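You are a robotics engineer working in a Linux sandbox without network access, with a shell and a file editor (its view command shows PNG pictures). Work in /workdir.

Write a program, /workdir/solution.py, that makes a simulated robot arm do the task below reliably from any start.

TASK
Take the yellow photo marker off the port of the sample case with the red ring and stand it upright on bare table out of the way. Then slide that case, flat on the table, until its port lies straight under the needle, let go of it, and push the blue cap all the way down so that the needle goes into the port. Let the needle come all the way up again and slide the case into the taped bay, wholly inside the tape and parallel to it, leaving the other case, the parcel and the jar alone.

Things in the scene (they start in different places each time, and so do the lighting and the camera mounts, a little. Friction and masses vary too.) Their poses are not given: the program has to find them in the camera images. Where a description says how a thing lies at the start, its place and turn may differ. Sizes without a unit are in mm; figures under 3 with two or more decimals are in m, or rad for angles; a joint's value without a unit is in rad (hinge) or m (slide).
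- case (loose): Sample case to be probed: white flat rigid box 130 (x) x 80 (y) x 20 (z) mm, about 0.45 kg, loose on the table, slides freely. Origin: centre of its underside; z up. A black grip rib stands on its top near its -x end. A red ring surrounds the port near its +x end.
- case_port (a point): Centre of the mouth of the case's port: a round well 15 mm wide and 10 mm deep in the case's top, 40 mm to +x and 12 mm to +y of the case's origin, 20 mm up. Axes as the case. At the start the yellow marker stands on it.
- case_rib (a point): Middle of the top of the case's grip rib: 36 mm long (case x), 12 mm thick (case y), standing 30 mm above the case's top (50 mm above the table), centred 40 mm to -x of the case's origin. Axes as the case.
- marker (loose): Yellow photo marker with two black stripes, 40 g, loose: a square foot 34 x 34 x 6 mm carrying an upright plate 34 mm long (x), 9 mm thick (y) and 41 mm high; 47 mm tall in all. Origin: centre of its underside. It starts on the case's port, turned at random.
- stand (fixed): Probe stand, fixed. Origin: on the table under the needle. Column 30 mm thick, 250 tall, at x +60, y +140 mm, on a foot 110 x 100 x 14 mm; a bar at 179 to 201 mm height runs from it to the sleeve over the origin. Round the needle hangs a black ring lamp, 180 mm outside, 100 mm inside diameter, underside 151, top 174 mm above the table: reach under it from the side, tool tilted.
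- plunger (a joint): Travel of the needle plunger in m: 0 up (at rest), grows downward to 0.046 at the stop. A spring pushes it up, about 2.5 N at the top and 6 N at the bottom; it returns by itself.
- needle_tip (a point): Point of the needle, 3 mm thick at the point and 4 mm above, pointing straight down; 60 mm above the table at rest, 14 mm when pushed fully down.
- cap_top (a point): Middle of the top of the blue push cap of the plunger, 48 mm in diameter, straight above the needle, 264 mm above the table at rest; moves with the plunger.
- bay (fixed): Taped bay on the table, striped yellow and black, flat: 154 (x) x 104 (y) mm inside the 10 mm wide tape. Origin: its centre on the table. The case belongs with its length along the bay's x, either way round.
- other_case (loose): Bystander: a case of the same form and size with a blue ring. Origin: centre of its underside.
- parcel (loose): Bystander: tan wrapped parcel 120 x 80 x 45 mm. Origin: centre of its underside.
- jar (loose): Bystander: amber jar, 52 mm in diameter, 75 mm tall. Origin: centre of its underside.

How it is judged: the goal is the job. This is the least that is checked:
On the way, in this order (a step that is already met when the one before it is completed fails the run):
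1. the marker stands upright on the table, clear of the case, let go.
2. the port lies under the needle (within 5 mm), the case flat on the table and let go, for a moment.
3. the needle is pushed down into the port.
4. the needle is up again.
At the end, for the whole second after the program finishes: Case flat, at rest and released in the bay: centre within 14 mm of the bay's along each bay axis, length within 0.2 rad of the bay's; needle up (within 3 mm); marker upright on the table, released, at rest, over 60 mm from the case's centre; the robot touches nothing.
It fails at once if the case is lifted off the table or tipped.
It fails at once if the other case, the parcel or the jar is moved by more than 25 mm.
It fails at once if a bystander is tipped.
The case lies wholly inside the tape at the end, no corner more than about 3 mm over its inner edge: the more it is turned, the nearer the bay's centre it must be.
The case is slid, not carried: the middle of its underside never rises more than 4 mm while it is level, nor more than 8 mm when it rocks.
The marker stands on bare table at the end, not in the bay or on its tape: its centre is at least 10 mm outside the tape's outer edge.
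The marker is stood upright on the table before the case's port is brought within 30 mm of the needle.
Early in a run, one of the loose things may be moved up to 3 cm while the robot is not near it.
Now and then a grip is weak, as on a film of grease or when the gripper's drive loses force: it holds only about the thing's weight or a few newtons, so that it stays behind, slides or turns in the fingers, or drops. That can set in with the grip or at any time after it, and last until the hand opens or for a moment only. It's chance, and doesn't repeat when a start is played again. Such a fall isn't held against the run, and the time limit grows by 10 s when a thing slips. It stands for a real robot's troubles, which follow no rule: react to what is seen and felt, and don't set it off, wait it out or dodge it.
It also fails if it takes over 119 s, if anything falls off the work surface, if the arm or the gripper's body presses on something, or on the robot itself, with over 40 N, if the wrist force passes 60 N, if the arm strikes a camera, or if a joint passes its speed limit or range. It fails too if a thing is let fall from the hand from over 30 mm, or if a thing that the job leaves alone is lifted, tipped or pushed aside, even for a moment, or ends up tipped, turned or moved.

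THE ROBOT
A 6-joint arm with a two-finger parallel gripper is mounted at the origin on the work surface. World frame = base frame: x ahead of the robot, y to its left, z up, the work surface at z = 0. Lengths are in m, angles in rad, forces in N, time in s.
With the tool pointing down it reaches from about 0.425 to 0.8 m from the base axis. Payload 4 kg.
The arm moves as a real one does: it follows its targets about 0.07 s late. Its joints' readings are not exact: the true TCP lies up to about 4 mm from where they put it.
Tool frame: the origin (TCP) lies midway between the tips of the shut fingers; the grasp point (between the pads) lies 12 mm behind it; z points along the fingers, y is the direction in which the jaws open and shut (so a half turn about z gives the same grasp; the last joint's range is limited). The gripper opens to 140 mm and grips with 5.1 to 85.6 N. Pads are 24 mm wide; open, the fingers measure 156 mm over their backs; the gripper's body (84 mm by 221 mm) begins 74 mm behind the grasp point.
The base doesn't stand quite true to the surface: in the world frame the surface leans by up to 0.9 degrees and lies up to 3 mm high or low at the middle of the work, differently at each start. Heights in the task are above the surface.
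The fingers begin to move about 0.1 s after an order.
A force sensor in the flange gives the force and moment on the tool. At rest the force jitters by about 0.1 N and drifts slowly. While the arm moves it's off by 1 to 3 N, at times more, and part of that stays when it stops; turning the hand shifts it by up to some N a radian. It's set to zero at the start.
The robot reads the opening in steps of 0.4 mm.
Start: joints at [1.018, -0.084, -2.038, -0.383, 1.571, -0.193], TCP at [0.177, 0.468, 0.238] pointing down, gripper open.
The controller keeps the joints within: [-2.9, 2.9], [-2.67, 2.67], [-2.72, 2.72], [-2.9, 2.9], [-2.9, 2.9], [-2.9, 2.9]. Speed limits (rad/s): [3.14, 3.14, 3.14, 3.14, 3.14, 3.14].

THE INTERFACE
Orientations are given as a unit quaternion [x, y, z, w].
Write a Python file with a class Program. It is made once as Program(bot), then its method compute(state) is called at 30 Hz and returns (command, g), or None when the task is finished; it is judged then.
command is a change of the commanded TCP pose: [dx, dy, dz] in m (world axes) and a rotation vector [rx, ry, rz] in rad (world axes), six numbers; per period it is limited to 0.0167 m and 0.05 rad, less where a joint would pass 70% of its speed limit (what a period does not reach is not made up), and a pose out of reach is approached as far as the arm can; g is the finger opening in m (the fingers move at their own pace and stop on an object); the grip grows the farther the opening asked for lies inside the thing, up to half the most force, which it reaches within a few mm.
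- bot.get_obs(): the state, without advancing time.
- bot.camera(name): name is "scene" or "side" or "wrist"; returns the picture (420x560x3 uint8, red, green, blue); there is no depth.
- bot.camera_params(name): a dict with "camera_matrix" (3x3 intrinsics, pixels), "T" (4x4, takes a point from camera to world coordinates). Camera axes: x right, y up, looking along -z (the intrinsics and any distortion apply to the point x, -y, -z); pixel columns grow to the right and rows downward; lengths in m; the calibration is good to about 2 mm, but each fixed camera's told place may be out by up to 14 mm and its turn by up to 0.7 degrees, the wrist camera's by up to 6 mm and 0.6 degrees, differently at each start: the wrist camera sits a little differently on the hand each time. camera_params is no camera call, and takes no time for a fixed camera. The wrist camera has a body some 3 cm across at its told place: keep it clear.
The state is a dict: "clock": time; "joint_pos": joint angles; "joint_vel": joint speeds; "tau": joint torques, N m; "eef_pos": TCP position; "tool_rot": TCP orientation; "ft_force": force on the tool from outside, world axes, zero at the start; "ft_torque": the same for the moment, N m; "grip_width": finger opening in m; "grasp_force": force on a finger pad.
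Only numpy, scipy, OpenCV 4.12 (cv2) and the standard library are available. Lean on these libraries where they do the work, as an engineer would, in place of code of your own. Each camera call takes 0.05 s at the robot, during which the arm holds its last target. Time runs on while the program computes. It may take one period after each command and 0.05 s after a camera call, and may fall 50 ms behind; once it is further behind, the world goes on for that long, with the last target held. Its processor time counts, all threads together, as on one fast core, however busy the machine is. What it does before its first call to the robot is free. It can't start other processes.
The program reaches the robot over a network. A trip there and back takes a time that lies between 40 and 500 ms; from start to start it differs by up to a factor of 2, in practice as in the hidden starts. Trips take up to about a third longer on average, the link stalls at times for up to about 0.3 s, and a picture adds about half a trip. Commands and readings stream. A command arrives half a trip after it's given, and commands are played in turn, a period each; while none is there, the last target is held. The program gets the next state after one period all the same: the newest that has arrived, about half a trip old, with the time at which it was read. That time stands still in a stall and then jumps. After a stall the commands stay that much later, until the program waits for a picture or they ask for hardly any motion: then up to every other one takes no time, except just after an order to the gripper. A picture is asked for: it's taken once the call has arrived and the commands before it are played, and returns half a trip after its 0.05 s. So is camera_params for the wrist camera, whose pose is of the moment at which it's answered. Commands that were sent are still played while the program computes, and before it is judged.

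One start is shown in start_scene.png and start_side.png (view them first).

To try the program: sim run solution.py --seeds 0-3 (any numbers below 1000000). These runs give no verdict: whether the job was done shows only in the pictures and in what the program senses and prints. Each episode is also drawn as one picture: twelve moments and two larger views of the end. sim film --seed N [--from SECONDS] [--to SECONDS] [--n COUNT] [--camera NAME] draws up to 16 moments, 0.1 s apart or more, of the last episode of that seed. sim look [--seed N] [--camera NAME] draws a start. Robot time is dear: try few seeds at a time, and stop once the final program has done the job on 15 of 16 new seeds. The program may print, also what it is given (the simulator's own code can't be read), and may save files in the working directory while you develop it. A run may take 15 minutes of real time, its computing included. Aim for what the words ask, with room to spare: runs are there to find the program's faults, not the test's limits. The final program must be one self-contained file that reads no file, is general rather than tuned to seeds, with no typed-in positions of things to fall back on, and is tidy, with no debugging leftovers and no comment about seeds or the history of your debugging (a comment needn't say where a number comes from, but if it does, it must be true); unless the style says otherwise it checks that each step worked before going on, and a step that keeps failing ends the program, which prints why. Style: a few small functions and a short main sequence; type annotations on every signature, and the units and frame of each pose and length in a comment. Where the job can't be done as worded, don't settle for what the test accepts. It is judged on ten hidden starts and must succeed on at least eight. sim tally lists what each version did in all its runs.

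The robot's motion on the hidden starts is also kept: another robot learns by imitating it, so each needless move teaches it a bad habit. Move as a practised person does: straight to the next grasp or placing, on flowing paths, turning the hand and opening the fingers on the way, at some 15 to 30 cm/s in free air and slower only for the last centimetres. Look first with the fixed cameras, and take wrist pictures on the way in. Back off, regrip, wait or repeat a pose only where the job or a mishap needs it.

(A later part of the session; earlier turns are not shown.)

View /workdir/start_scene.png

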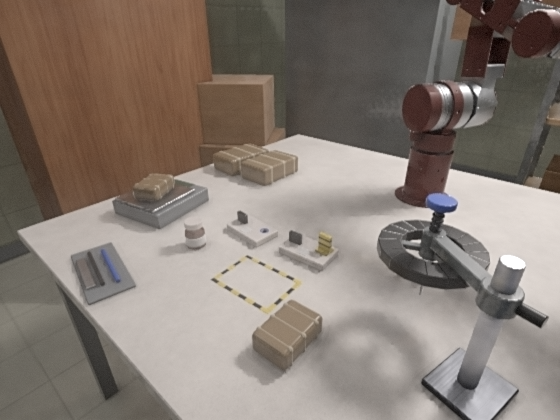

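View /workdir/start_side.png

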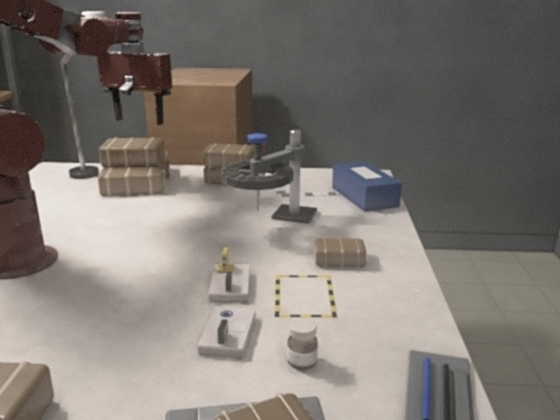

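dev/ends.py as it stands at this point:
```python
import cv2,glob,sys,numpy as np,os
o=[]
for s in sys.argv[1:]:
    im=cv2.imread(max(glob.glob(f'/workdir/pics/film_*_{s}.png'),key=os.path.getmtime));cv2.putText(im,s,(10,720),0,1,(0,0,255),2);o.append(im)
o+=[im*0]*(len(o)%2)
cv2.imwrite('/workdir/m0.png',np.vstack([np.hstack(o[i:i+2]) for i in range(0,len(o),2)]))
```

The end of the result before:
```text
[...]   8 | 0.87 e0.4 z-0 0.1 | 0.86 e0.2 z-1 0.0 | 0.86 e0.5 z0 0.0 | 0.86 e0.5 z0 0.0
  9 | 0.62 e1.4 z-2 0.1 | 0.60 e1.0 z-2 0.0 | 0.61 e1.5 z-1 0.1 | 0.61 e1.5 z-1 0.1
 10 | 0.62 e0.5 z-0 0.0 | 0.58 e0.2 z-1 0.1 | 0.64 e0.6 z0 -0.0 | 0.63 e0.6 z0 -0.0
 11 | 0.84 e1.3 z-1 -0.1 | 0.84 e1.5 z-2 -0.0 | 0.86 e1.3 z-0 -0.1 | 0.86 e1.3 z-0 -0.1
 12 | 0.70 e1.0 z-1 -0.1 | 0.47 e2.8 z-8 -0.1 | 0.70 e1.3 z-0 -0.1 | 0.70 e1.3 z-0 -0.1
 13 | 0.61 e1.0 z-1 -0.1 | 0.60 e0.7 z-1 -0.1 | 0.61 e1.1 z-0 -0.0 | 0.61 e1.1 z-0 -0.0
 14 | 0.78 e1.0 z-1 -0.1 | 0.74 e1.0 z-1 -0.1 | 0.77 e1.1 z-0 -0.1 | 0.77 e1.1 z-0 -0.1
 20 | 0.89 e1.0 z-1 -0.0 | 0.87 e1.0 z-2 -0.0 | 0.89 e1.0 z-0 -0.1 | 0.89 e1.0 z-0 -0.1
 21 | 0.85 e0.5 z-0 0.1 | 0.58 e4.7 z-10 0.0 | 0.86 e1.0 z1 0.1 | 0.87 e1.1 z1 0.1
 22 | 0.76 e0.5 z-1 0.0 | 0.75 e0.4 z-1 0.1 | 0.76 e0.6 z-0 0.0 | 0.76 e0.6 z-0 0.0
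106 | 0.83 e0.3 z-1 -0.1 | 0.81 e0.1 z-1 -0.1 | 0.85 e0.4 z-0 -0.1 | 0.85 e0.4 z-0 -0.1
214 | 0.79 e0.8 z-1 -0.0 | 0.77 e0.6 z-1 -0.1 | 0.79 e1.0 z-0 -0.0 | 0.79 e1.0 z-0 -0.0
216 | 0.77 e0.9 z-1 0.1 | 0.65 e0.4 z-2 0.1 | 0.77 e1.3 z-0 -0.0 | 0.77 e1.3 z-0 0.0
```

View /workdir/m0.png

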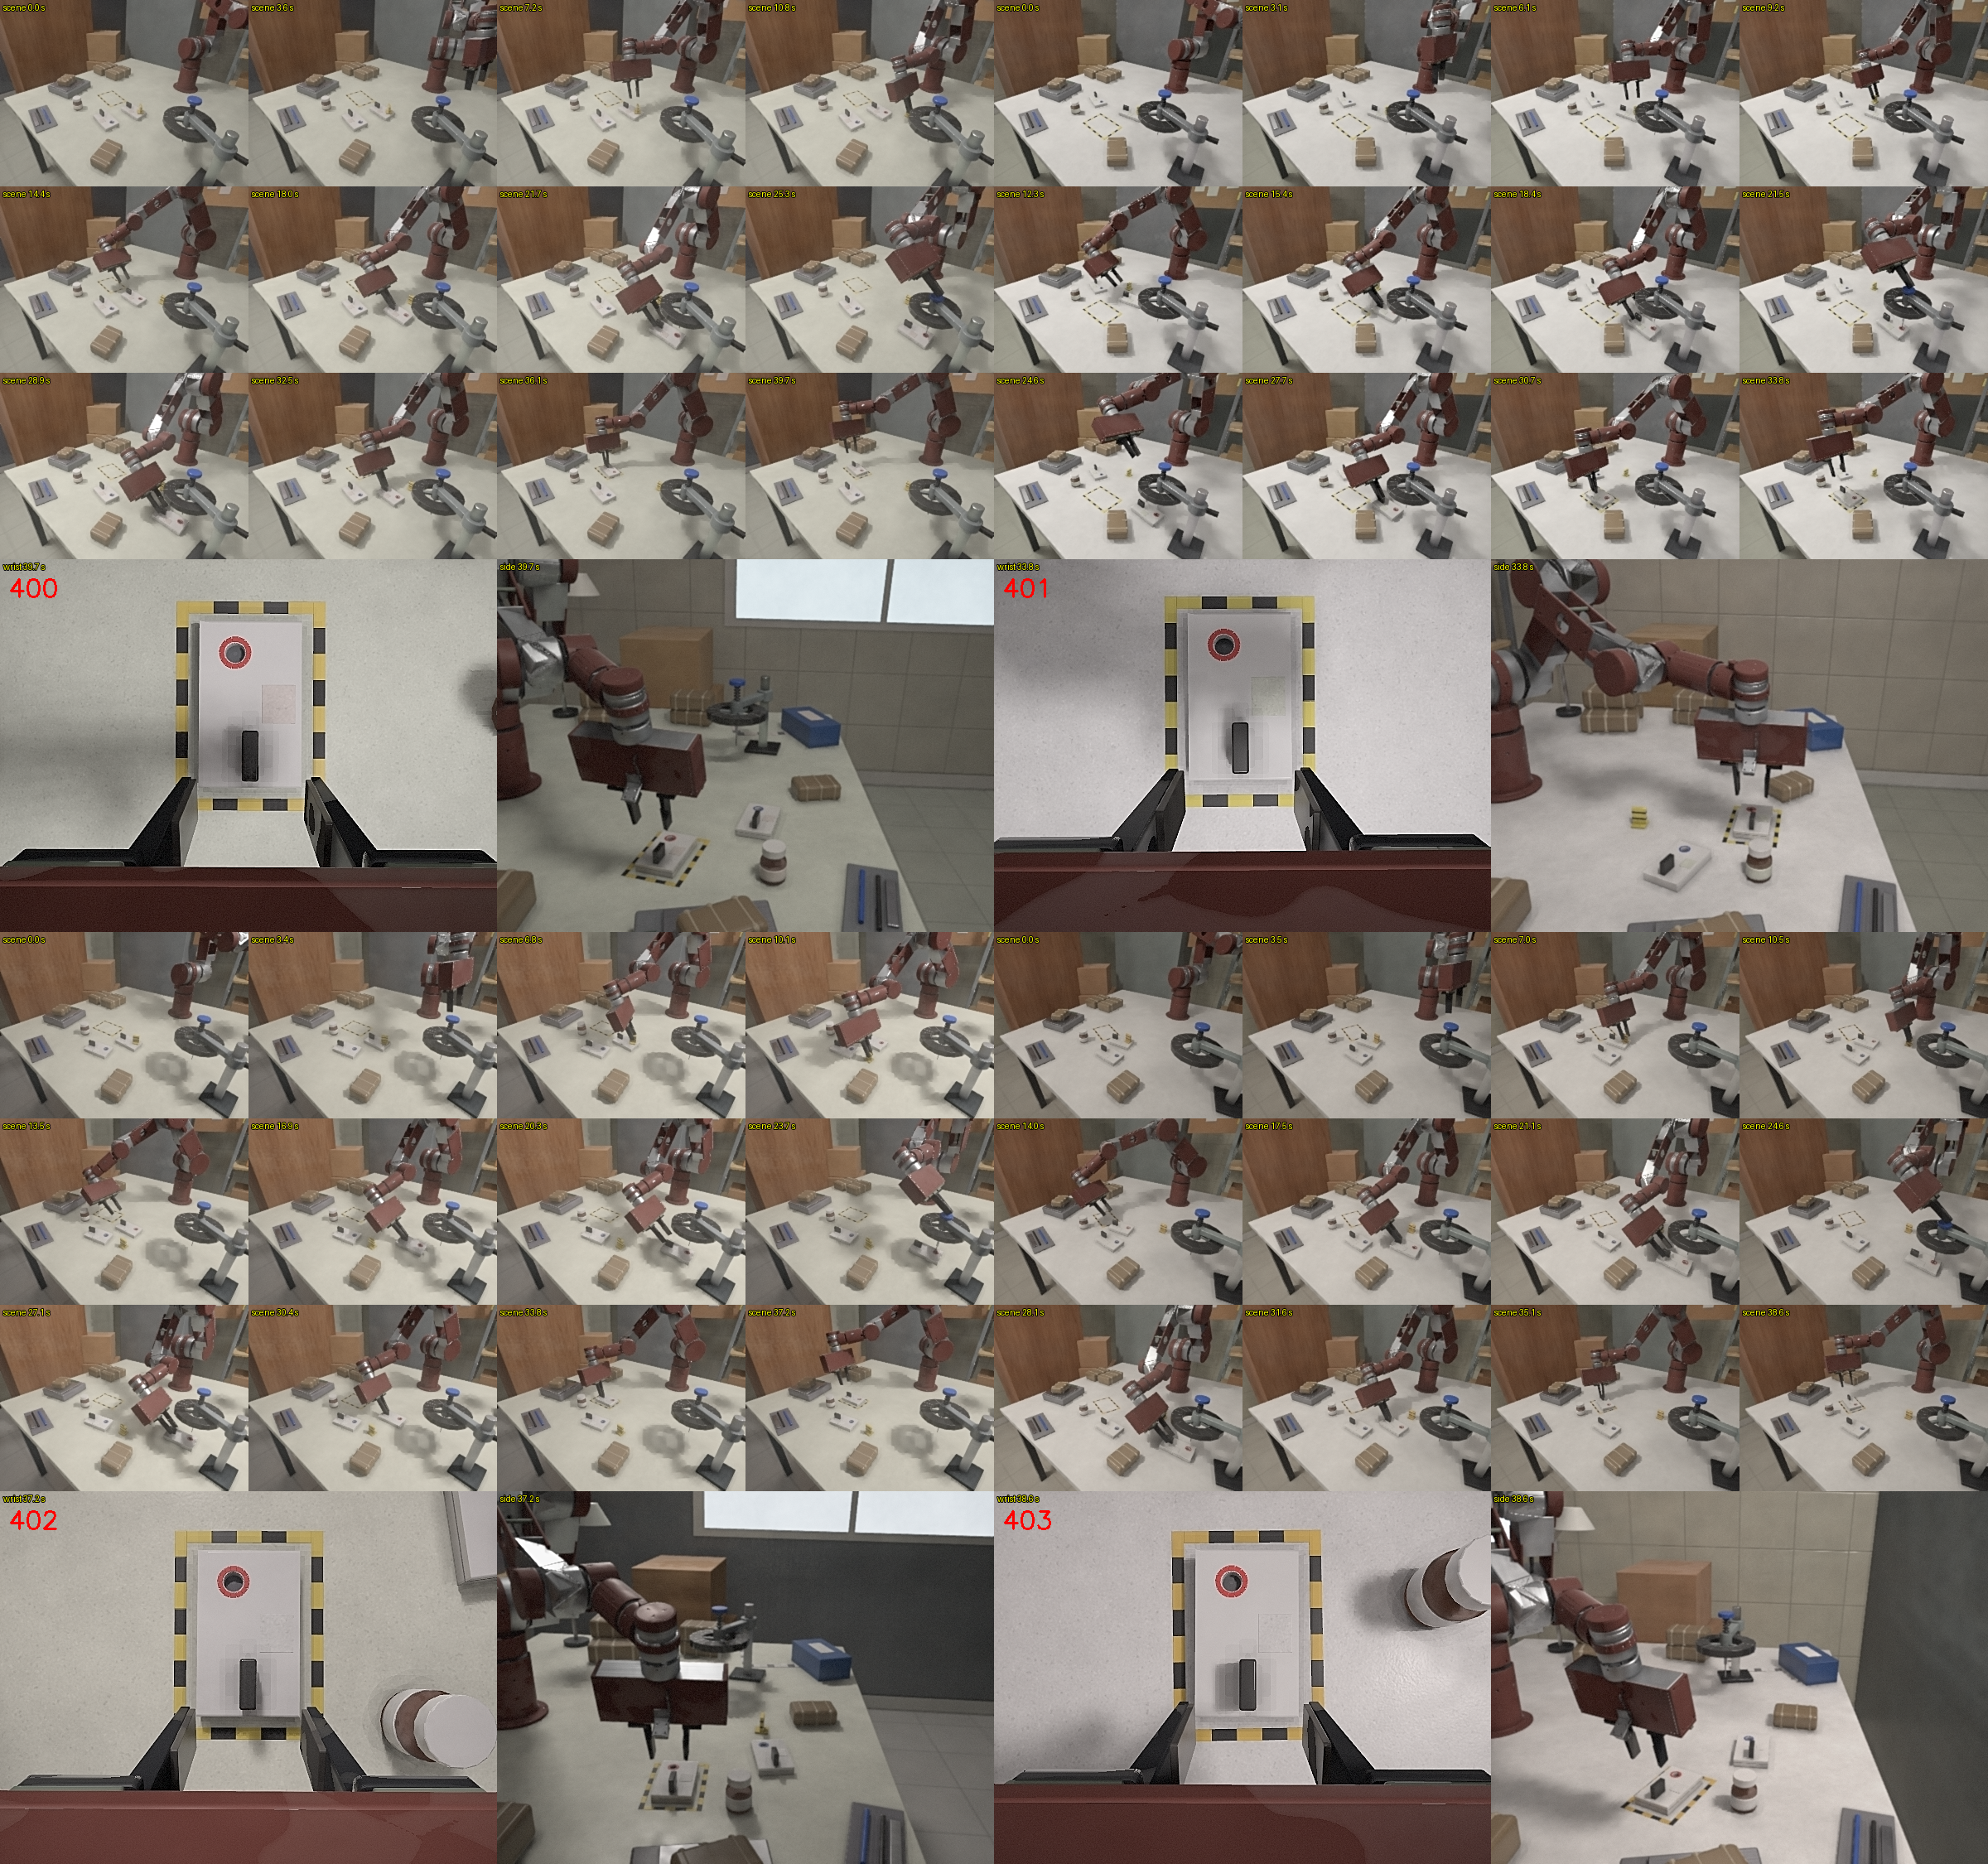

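```bash
cd /workdir && sim run solution.py --seeds 404-407; python3 dev/ends.py 404 405 406 407
```

View /workdir/m0.png

```text
seed 404: ran (35.69 s, 0.64 s of it while the program computed)
  peaks (forces smoothed over 0.04 s; joint_speed as a share of its limit): {'wrist_N': 18.44, 'joint_speed': 0.39}
seed 405: ran (35.33 s, 0.6 s of it while the program computed)
  peaks (forces smoothed over 0.04 s; joint_speed as a share of its limit): {'wrist_N': 17.7, 'joint_speed': 0.53}
seed 406: ran (37.41 s, 0.66 s of it while the program computed)
  peaks (forces smoothed over 0.04 s; joint_speed as a share of its limit): {'wrist_N': 19.1, 'joint_speed': 0.55}
seed 407: ran (36.23 s, 0.69 s of it while the program computed)
  peaks (forces smoothed over 0.04 s; joint_speed as a share of its limit): {'wrist_N': 20.37, 'joint_speed': 0.51}
seed 404 drawn, picture: /workdir/pics/film_97_404.png
seed 405 drawn, picture: /workdir/pics/film_97_405.png
seed 406 drawn, picture: /workdir/pics/film_97_406.png
seed 407 drawn, picture: /workdir/pics/film_97_407.png
4 run
```

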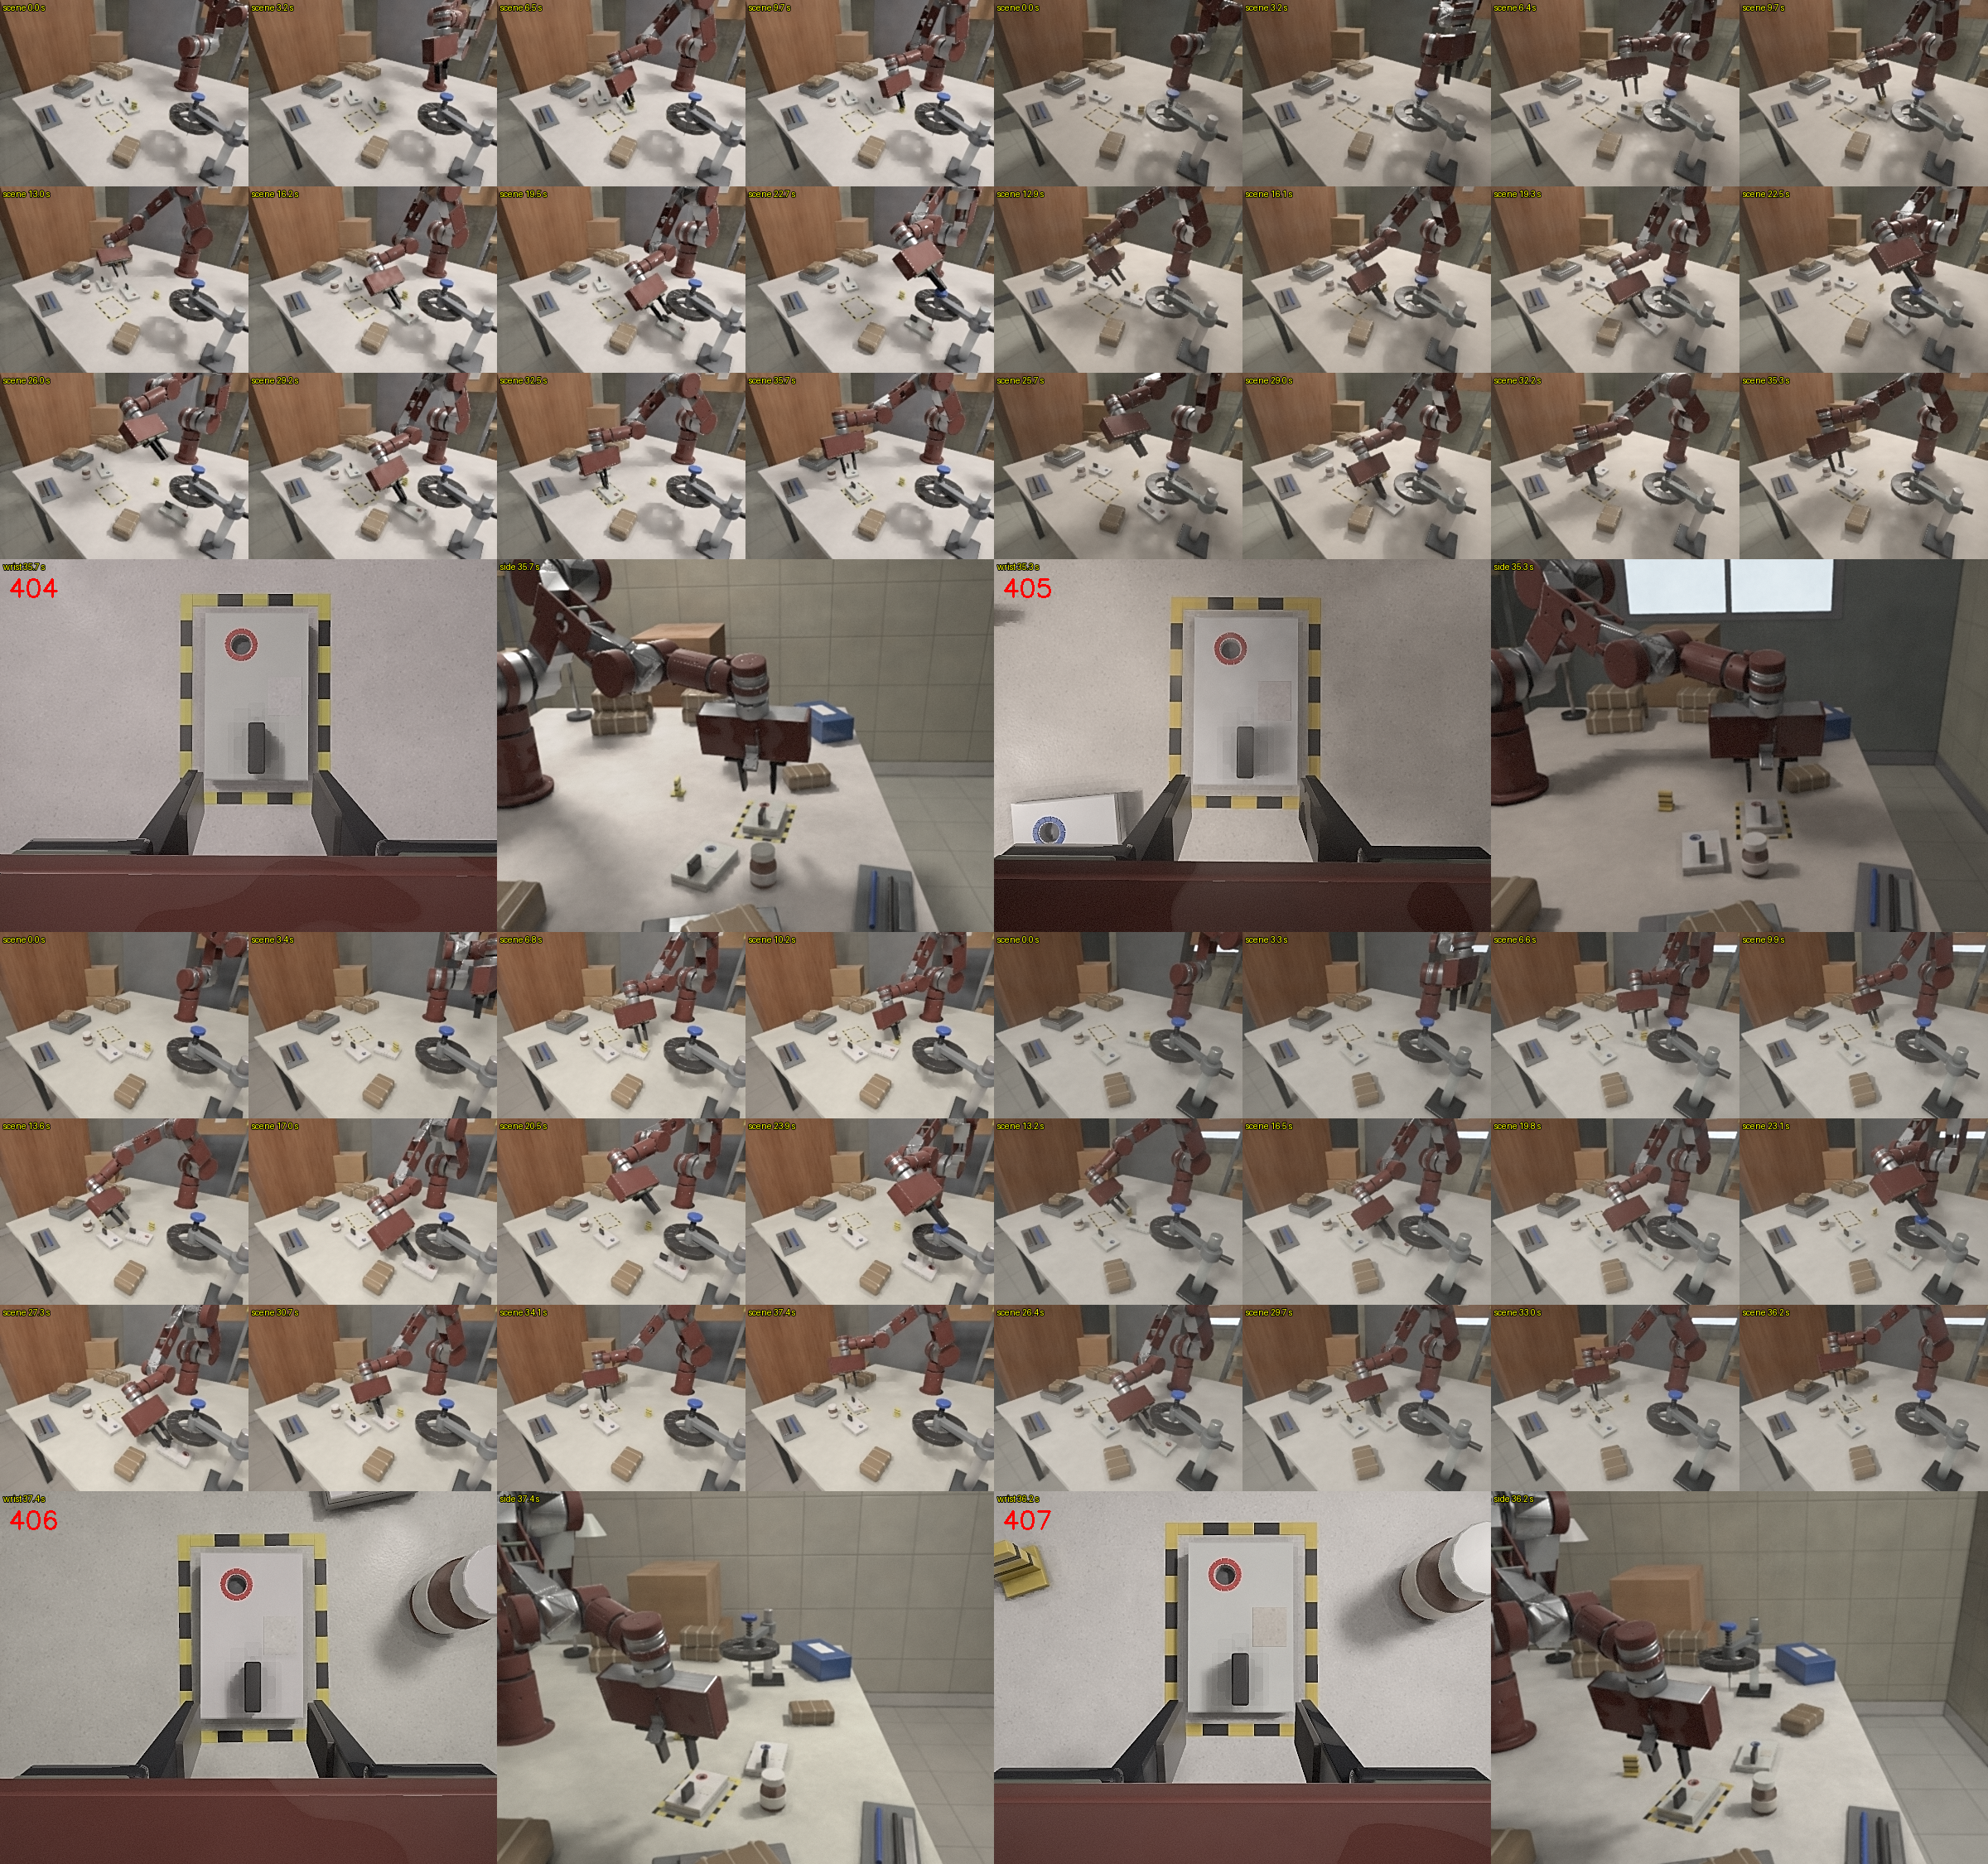

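```bash
cd /workdir && sim run solution.py --seeds 408-411; python3 dev/ends.py 408 409 410 411
```

View /workdir/m0.png

```text
seed 408: ran (38.11 s, 0.8 s of it while the program computed)
  peaks (forces smoothed over 0.04 s; joint_speed as a share of its limit): {'wrist_N': 18.01, 'joint_speed': 0.44}
seed 409: ran (38.0 s, 0.69 s of it while the program computed)
  peaks (forces smoothed over 0.04 s; joint_speed as a share of its limit): {'wrist_N': 17.49, 'joint_speed': 0.46}
seed 410: ran (34.46 s, 0.68 s of it while the program computed)
  peaks (forces smoothed over 0.04 s; joint_speed as a share of its limit): {'wrist_N': 17.28, 'joint_speed': 0.45}
seed 411: ran (35.73 s, 0.68 s of it while the program computed)
  peaks (forces smoothed over 0.04 s; joint_speed as a share of its limit): {'wrist_N': 18.74, 'joint_speed': 0.45}
seed 408 drawn, picture: /workdir/pics/film_101_408.png
seed 409 drawn, picture: /workdir/pics/film_101_409.png
seed 410 drawn, picture: /workdir/pics/film_101_410.png
seed 411 drawn, picture: /workdir/pics/film_101_411.png
4 run
```

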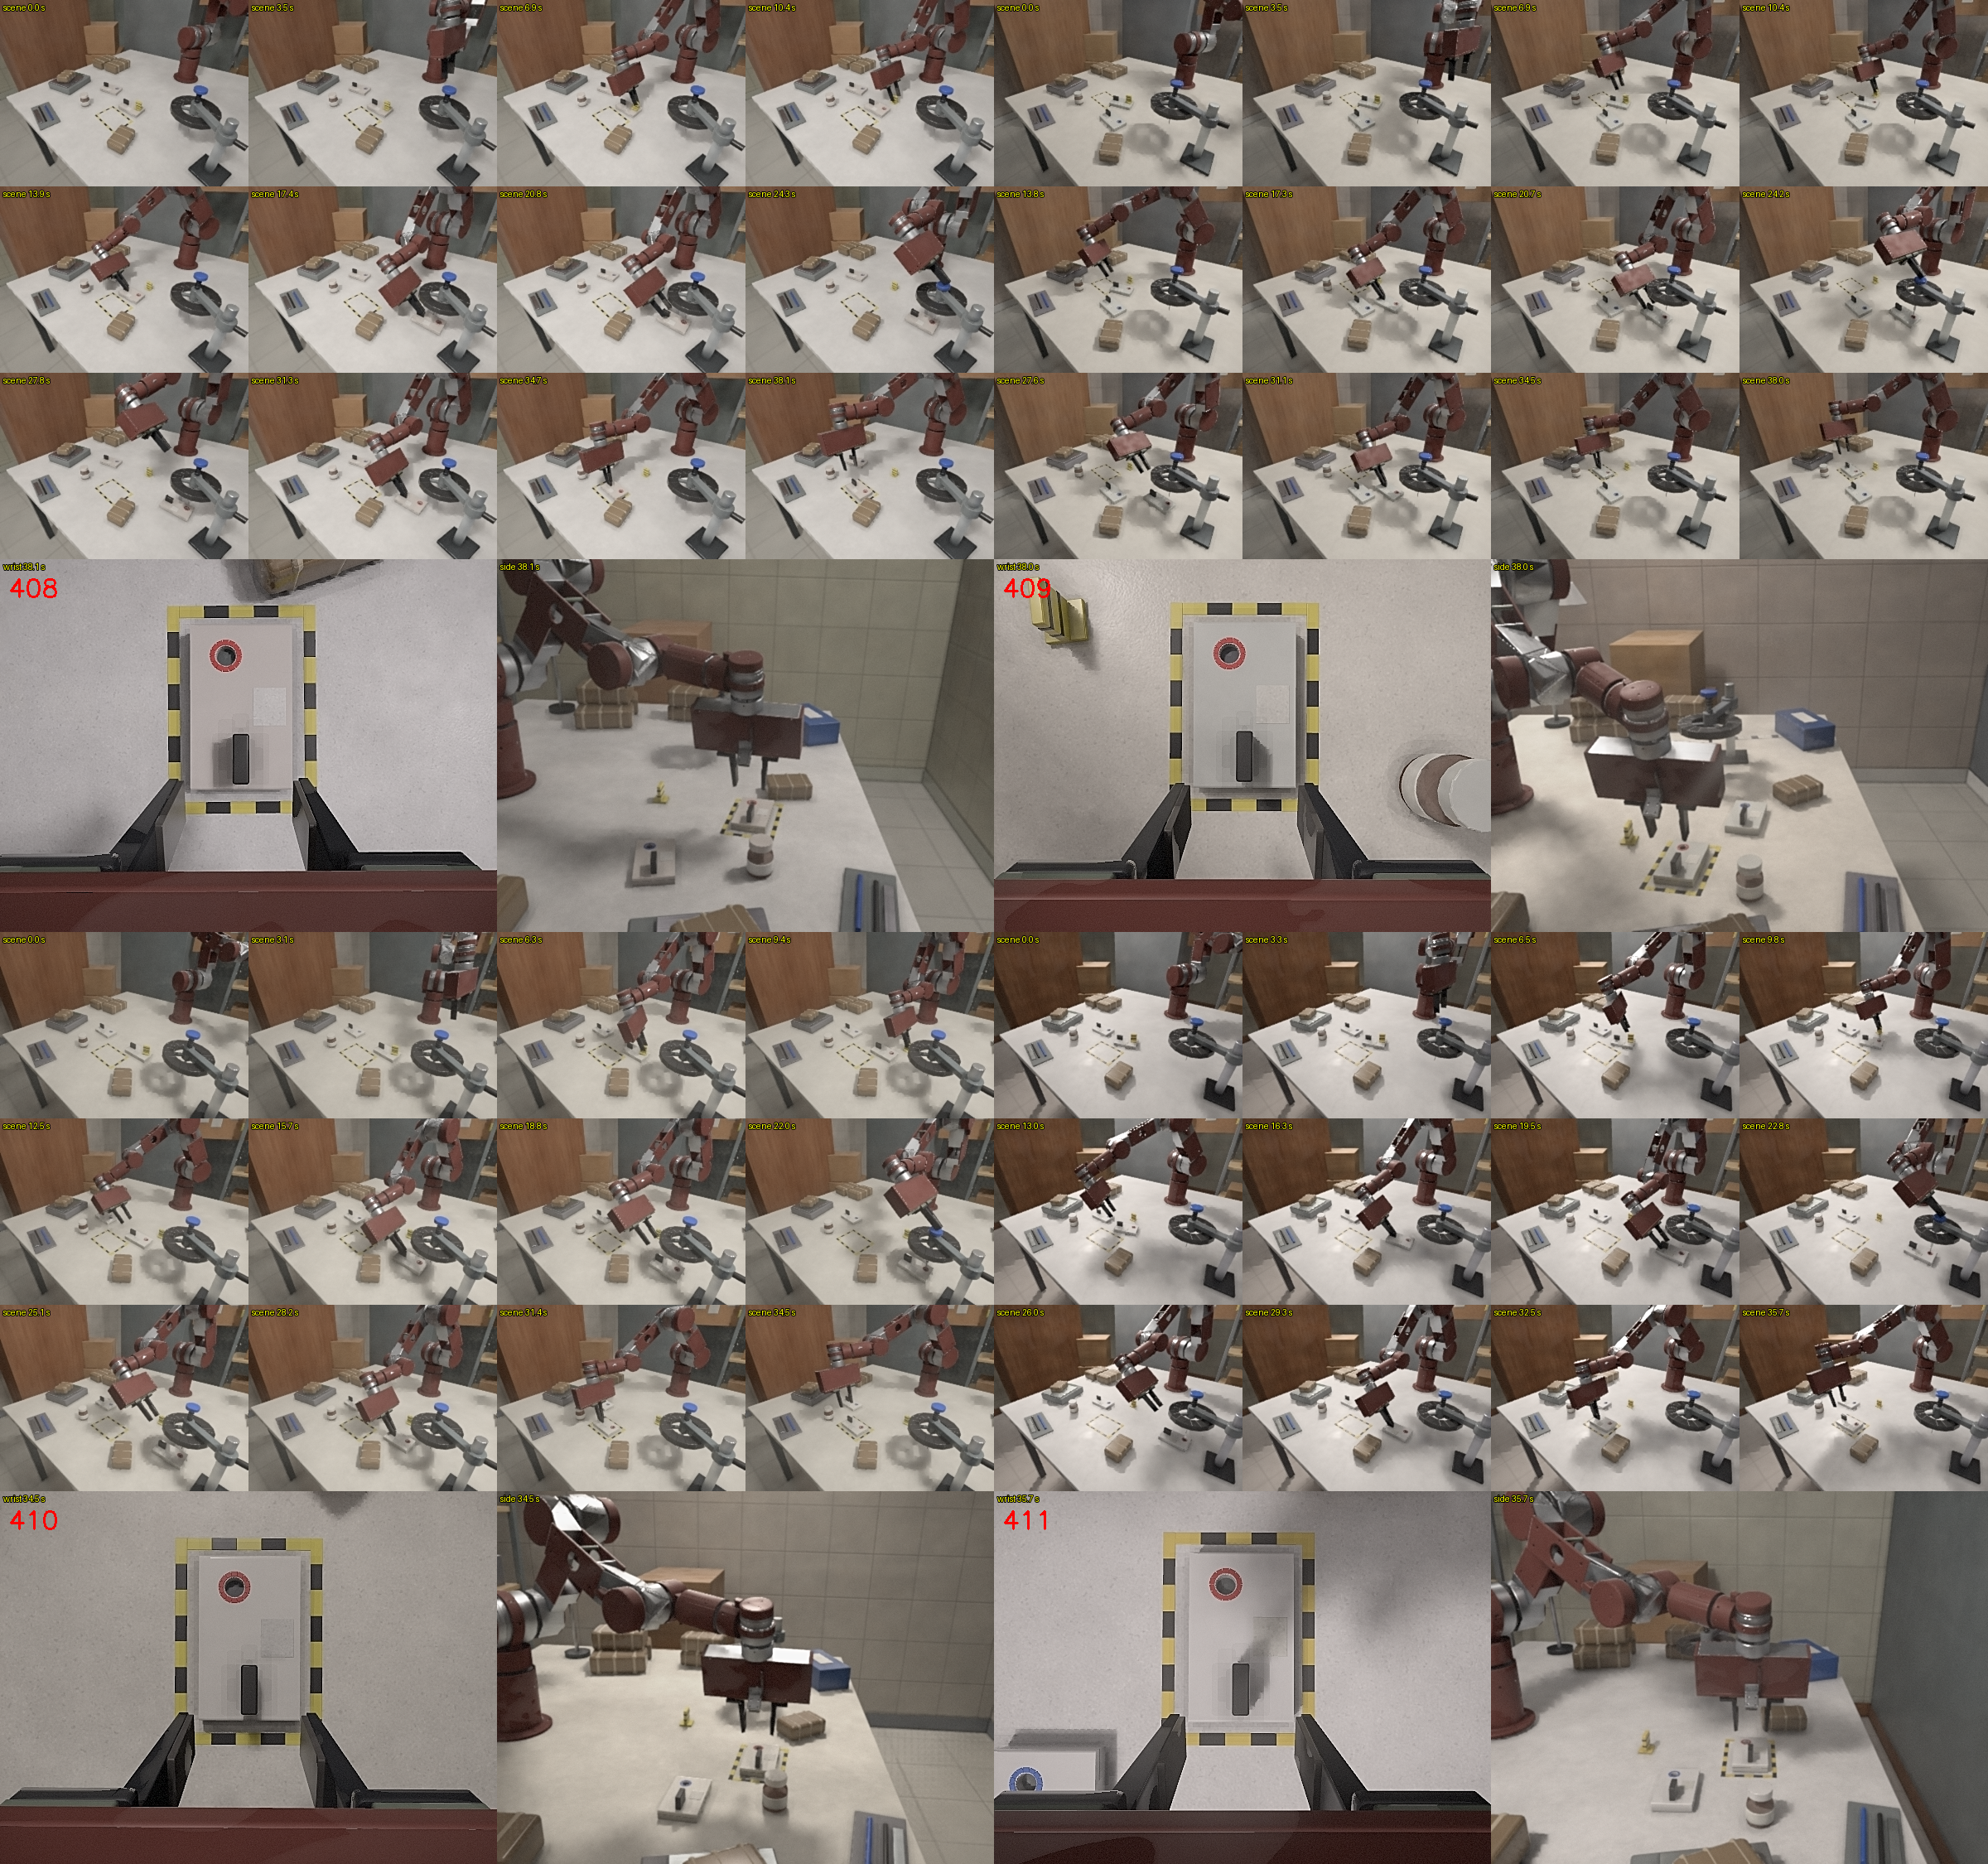

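```bash
cd /workdir && sim run solution.py --seeds 412-415; python3 dev/ends.py 412 413 414 415; md5sum solution.py; sim tally
```

View /workdir/m0.png

```text
seed 412: ran (36.1 s, 0.66 s of it while the program computed)
  peaks (forces smoothed over 0.04 s; joint_speed as a share of its limit): {'wrist_N': 15.03, 'joint_speed': 0.43}
seed 413: ran (37.88 s, 0.64 s of it while the program computed)
  peaks (forces smoothed over 0.04 s; joint_speed as a share of its limit): {'wrist_N': 18.42, 'joint_speed': 0.37}
seed 414: ran (39.5 s, 0.68 s of it while the program computed)
  peaks (forces smoothed over 0.04 s; joint_speed as a share of its limit): {'wrist_N': 17.29, 'joint_speed': 0.5}
seed 415: ran (35.13 s, 0.57 s of it while the program computed)
  peaks (forces smoothed over 0.04 s; joint_speed as a share of its limit): {'wrist_N': 16.35, 'joint_speed': 0.47}
seed 412 drawn, picture: /workdir/pics/film_105_412.png
seed 413 drawn, picture: /workdir/pics/film_105_413.png
seed 414 drawn, picture: /workdir/pics/film_105_414.png
seed 415 drawn, picture: /workdir/pics/film_105_415.png
4 run
70083ddcd4d64bfb941001cb336bd95f  solution.py
versions 1-11: 64 runs
version 12, dev/rec.py: 2 runs, on seeds 20-21; peak wrist force 22 N, highest fall 9 mm, largest shift of a thing to be left alone 0 mm
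version 13, dev/rec.py: 2 runs, on seeds 20,22; peak wrist force 13 N, highest fall 17 mm, largest shift of a thing to be left alone 0 mm
version 14, dev/rec.py: 1 runs, on seeds 22; peak wrist force 23 N, highest fall 18 mm, largest shift of a thing to be left alone 0 mm
version 15, dev/rec.py: 1 runs, on seeds 20; peak wrist force 18 N, highest fall 0 mm, largest shift of a thing to be left alone 0 mm
version 16, dev/rec.py: 1 runs, on seeds 20; peak wrist force 14 N, highest fall 0 mm, largest shift of a thing to be left alone 0 mm
version 17, solution.py: 8 runs, on seeds 100-107; peak wrist force 22 N, highest fall 0 mm, largest shift of a thing to be left alone 0 mm
version 18, dev/rec.py: 1 runs, on seeds 106; peak wrist force 7 N, highest fall 0 mm, largest shift of a thing to be left alone 0 mm
version 19, dev/rec.py: 3 runs, on seeds 106,214,216; peak wrist force 17 N, highest fall 0 mm, largest shift of a thing to be left alone 0 mm
version 20, solution.py: 4 runs, on seeds 300-303; peak wrist force 20 N, highest fall 0 mm, largest shift of a thing to be left alone 0 mm
version 21, dev/rec.py: 1 runs, on seeds 301; peak wrist force 8 N, highest fall 0 mm, largest shift of a thing to be left alone 0 mm
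version 22, dev/rec.py: 1 runs, on seeds 301; peak wrist force 15 N, highest fall 0 mm, largest shift of a thing to be left alone 0 mm
version 23, solution.py as it stands: 16 runs, on seeds 400-415; peak wrist force 20 N, highest fall 0 mm, largest shift of a thing to be left alone 0 mm
```

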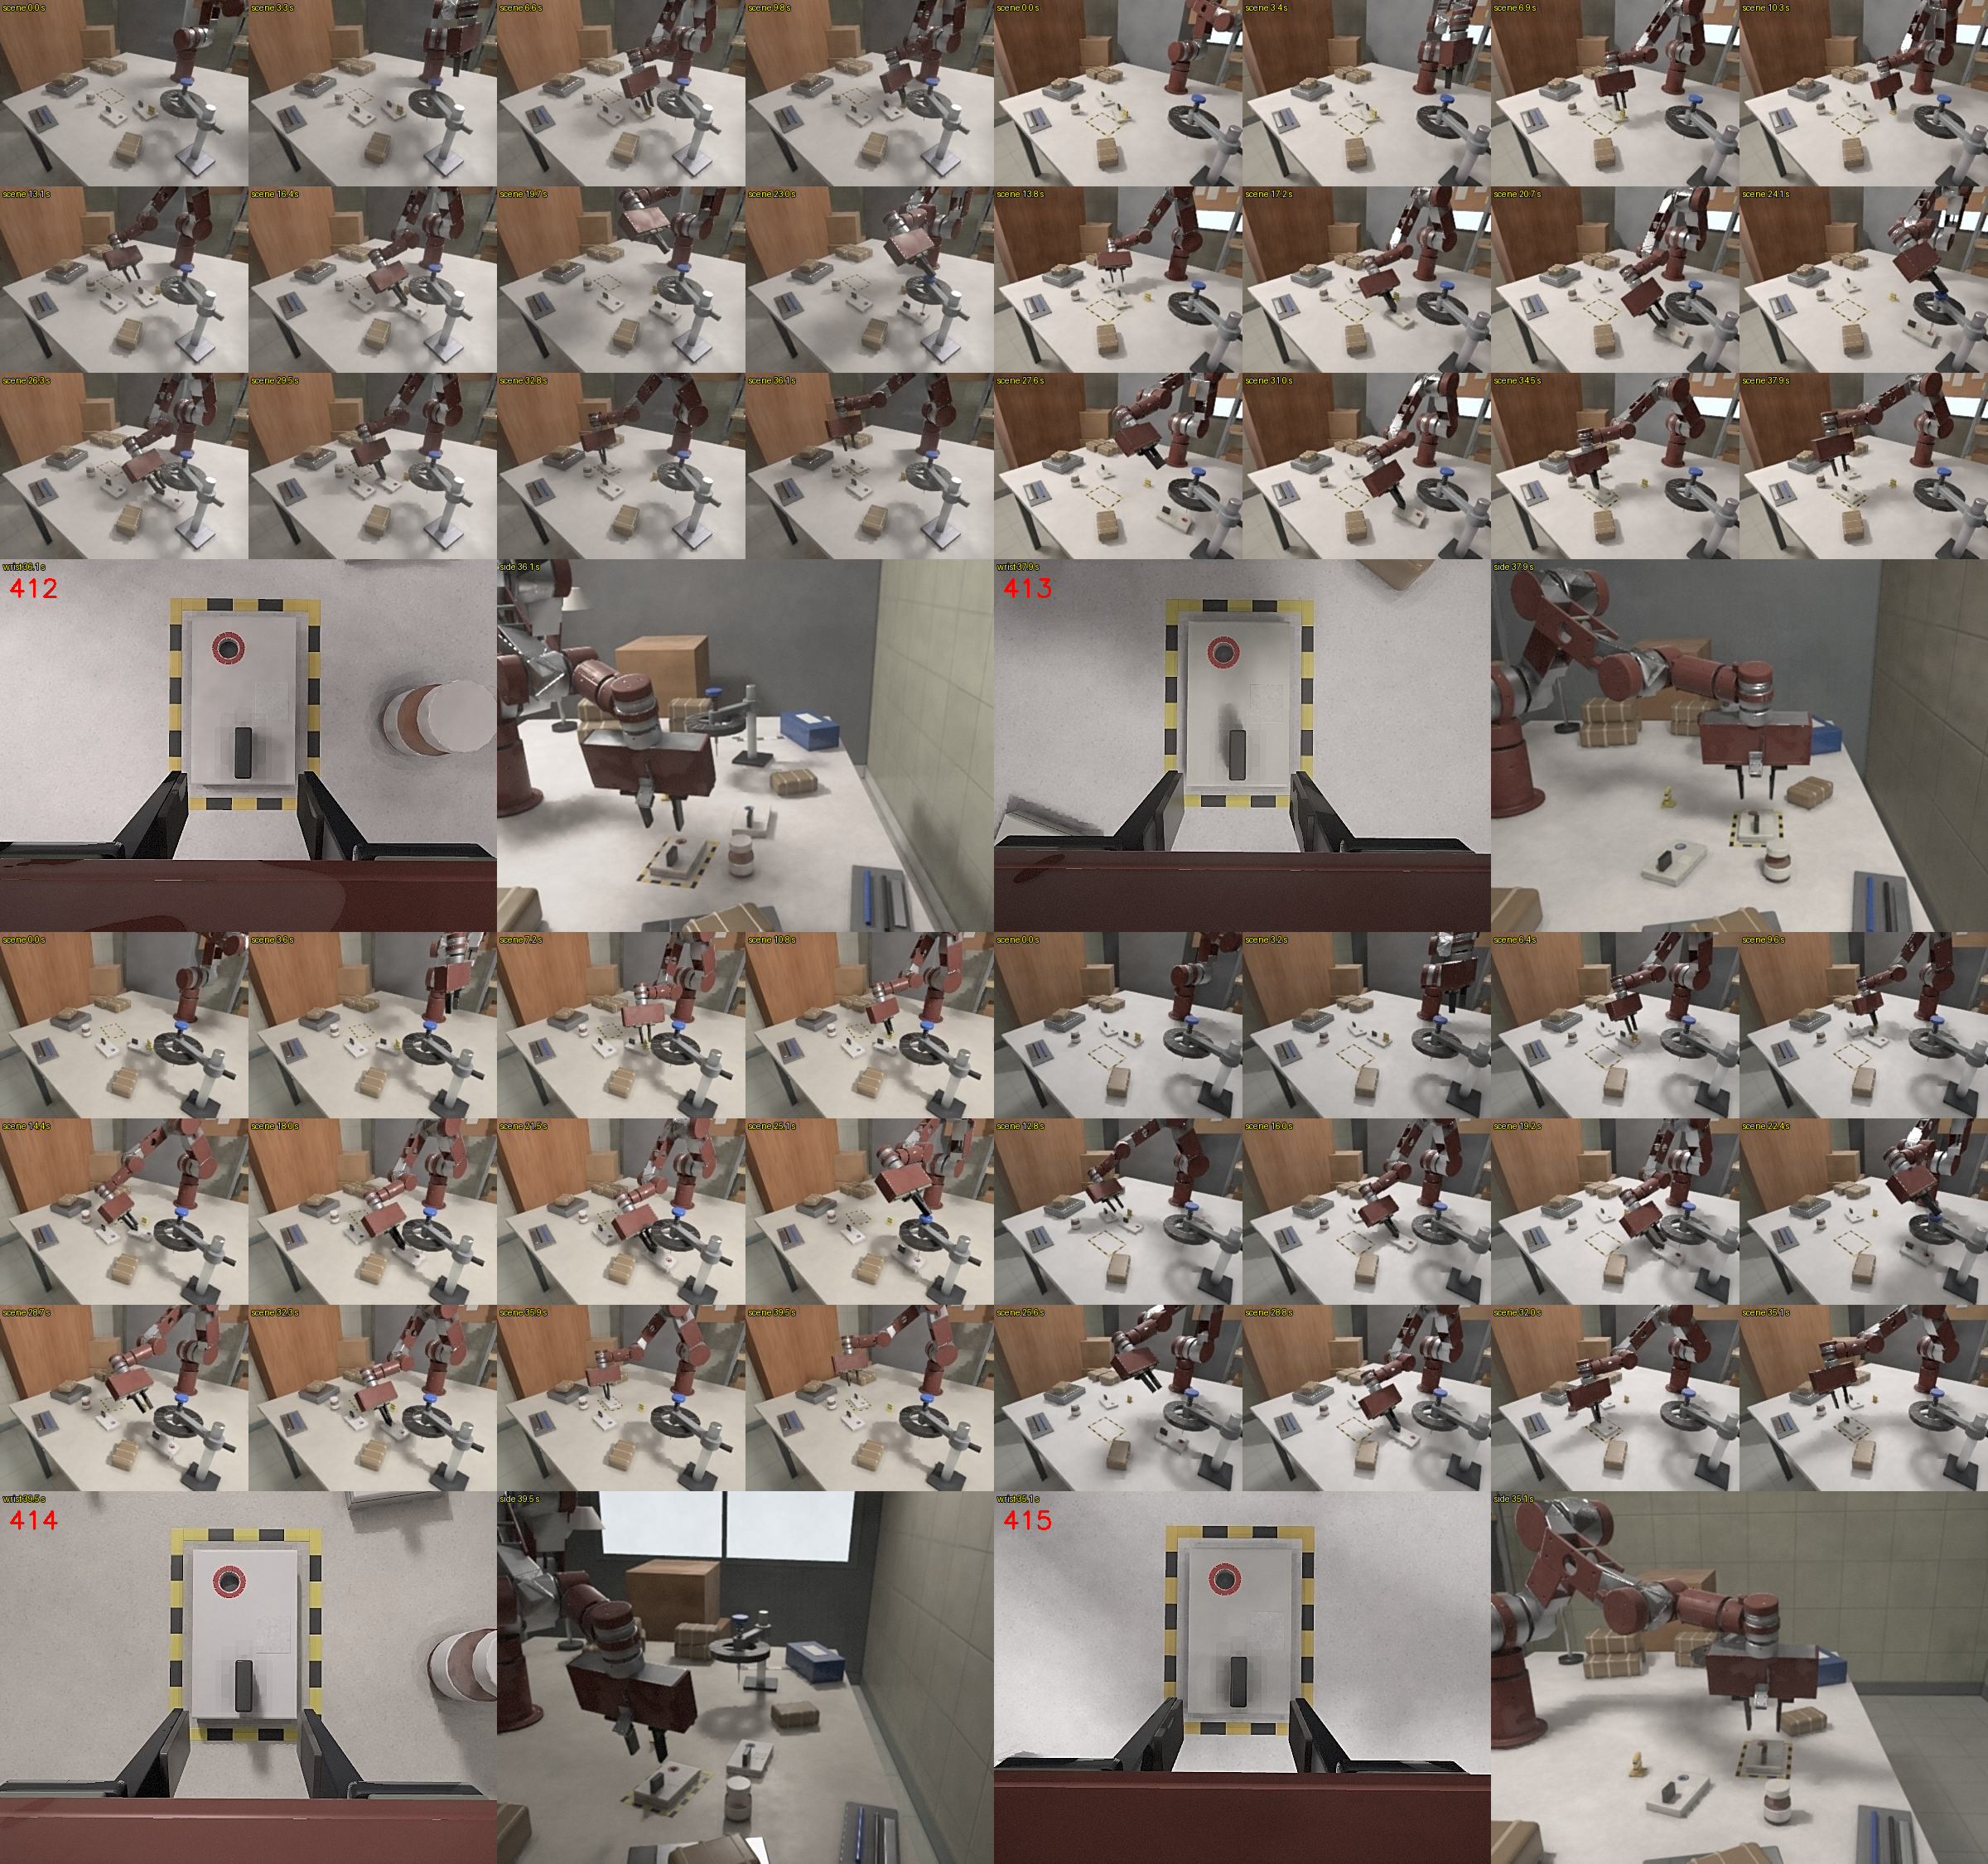

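```bash
cd /workdir && sim film --seed 400 --from 26 --to 32 --n 2 --camera side; sim film --seed 412 --from 23 --to 29 --n 2 --camera side; python3 - <<'E'
import cv2,glob,numpy as np
a=[cv2.imread(sorted(glob.glob(f'/workdir/pics/part_*_{s}.png'))[-1]) for s in(400,412)];cv2.imwrite('/workdir/m0.png',np.vstack(a))
E
grep -n "print(\|open(\|seed\|TODO" solution.py
```

View /workdir/m0.png

```text
picture: /workdir/pics/part_5_400.png
picture: /workdir/pics/part_6_412.png
392:def footprint(pose: Array, length: float = 0, width: float = 0, radius: float = 0) -> Array:
401:    return [footprint(other, *CASE_SIZE), footprint(parcel, radius=0.072), footprint(jar, radius=0.026)]
415:    body = footprint(np.array([-0.05, 0, 0, 0]), 0.115, 0.221)  # from the grasp point, x along the heading
451:    lamp = footprint(np.append(carried(probed, PORT), 0), radius=LAMP_RADIUS)
452:    keep_off = things + [lamp, footprint(bay, *BAY_SIZE)] + [footprint(pose, *CASE_SIZE) for pose in slides]
455:    rib = footprint(np.append(carried(case, RIB), case[3]), 0.036, 0.012)
602:    off_case = level[np.argmax(clearance(level, [footprint(case, *CASE_SIZE)]) > 0.03)]
753:    marker = footprint((yield from clear_marker(arm, scene)), radius=0.024)
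775:            print(f"Stopped: {failure}.")
```

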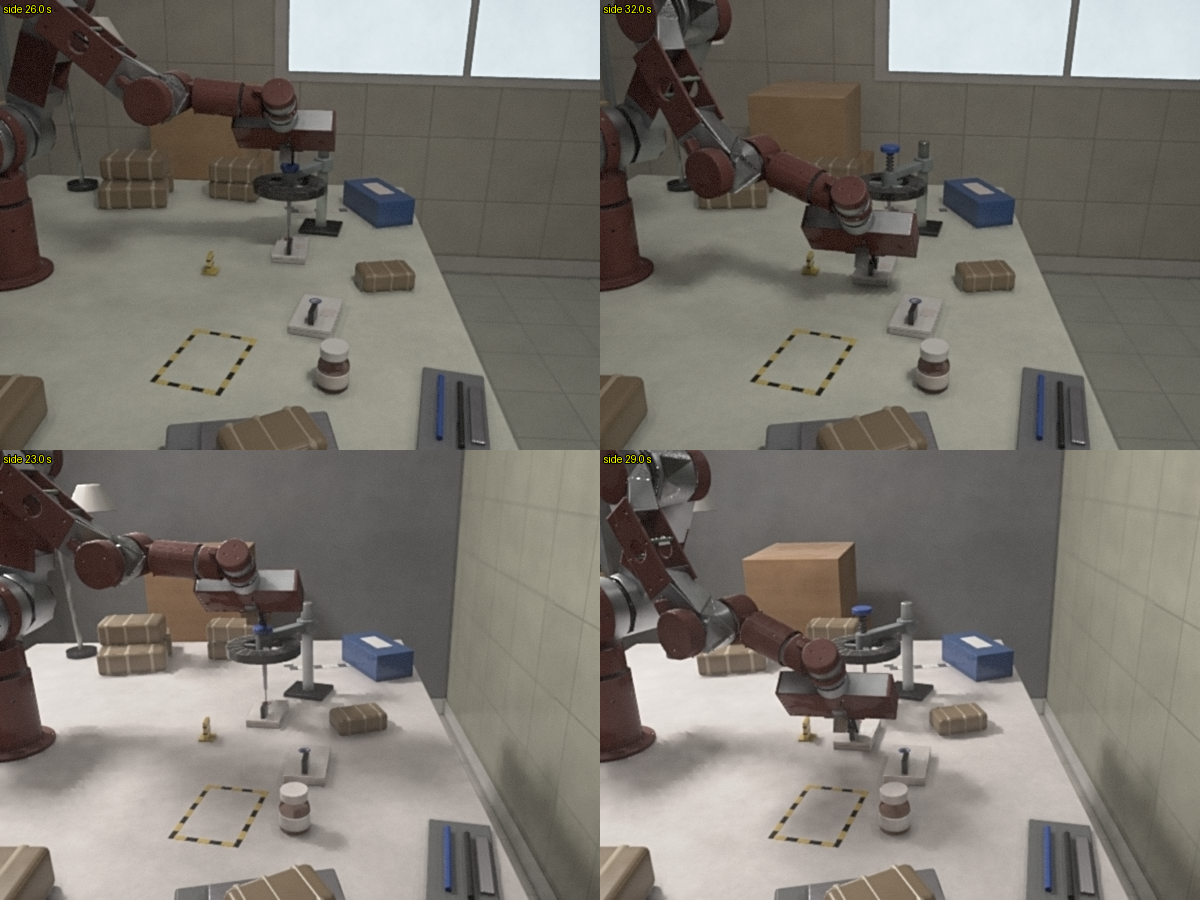

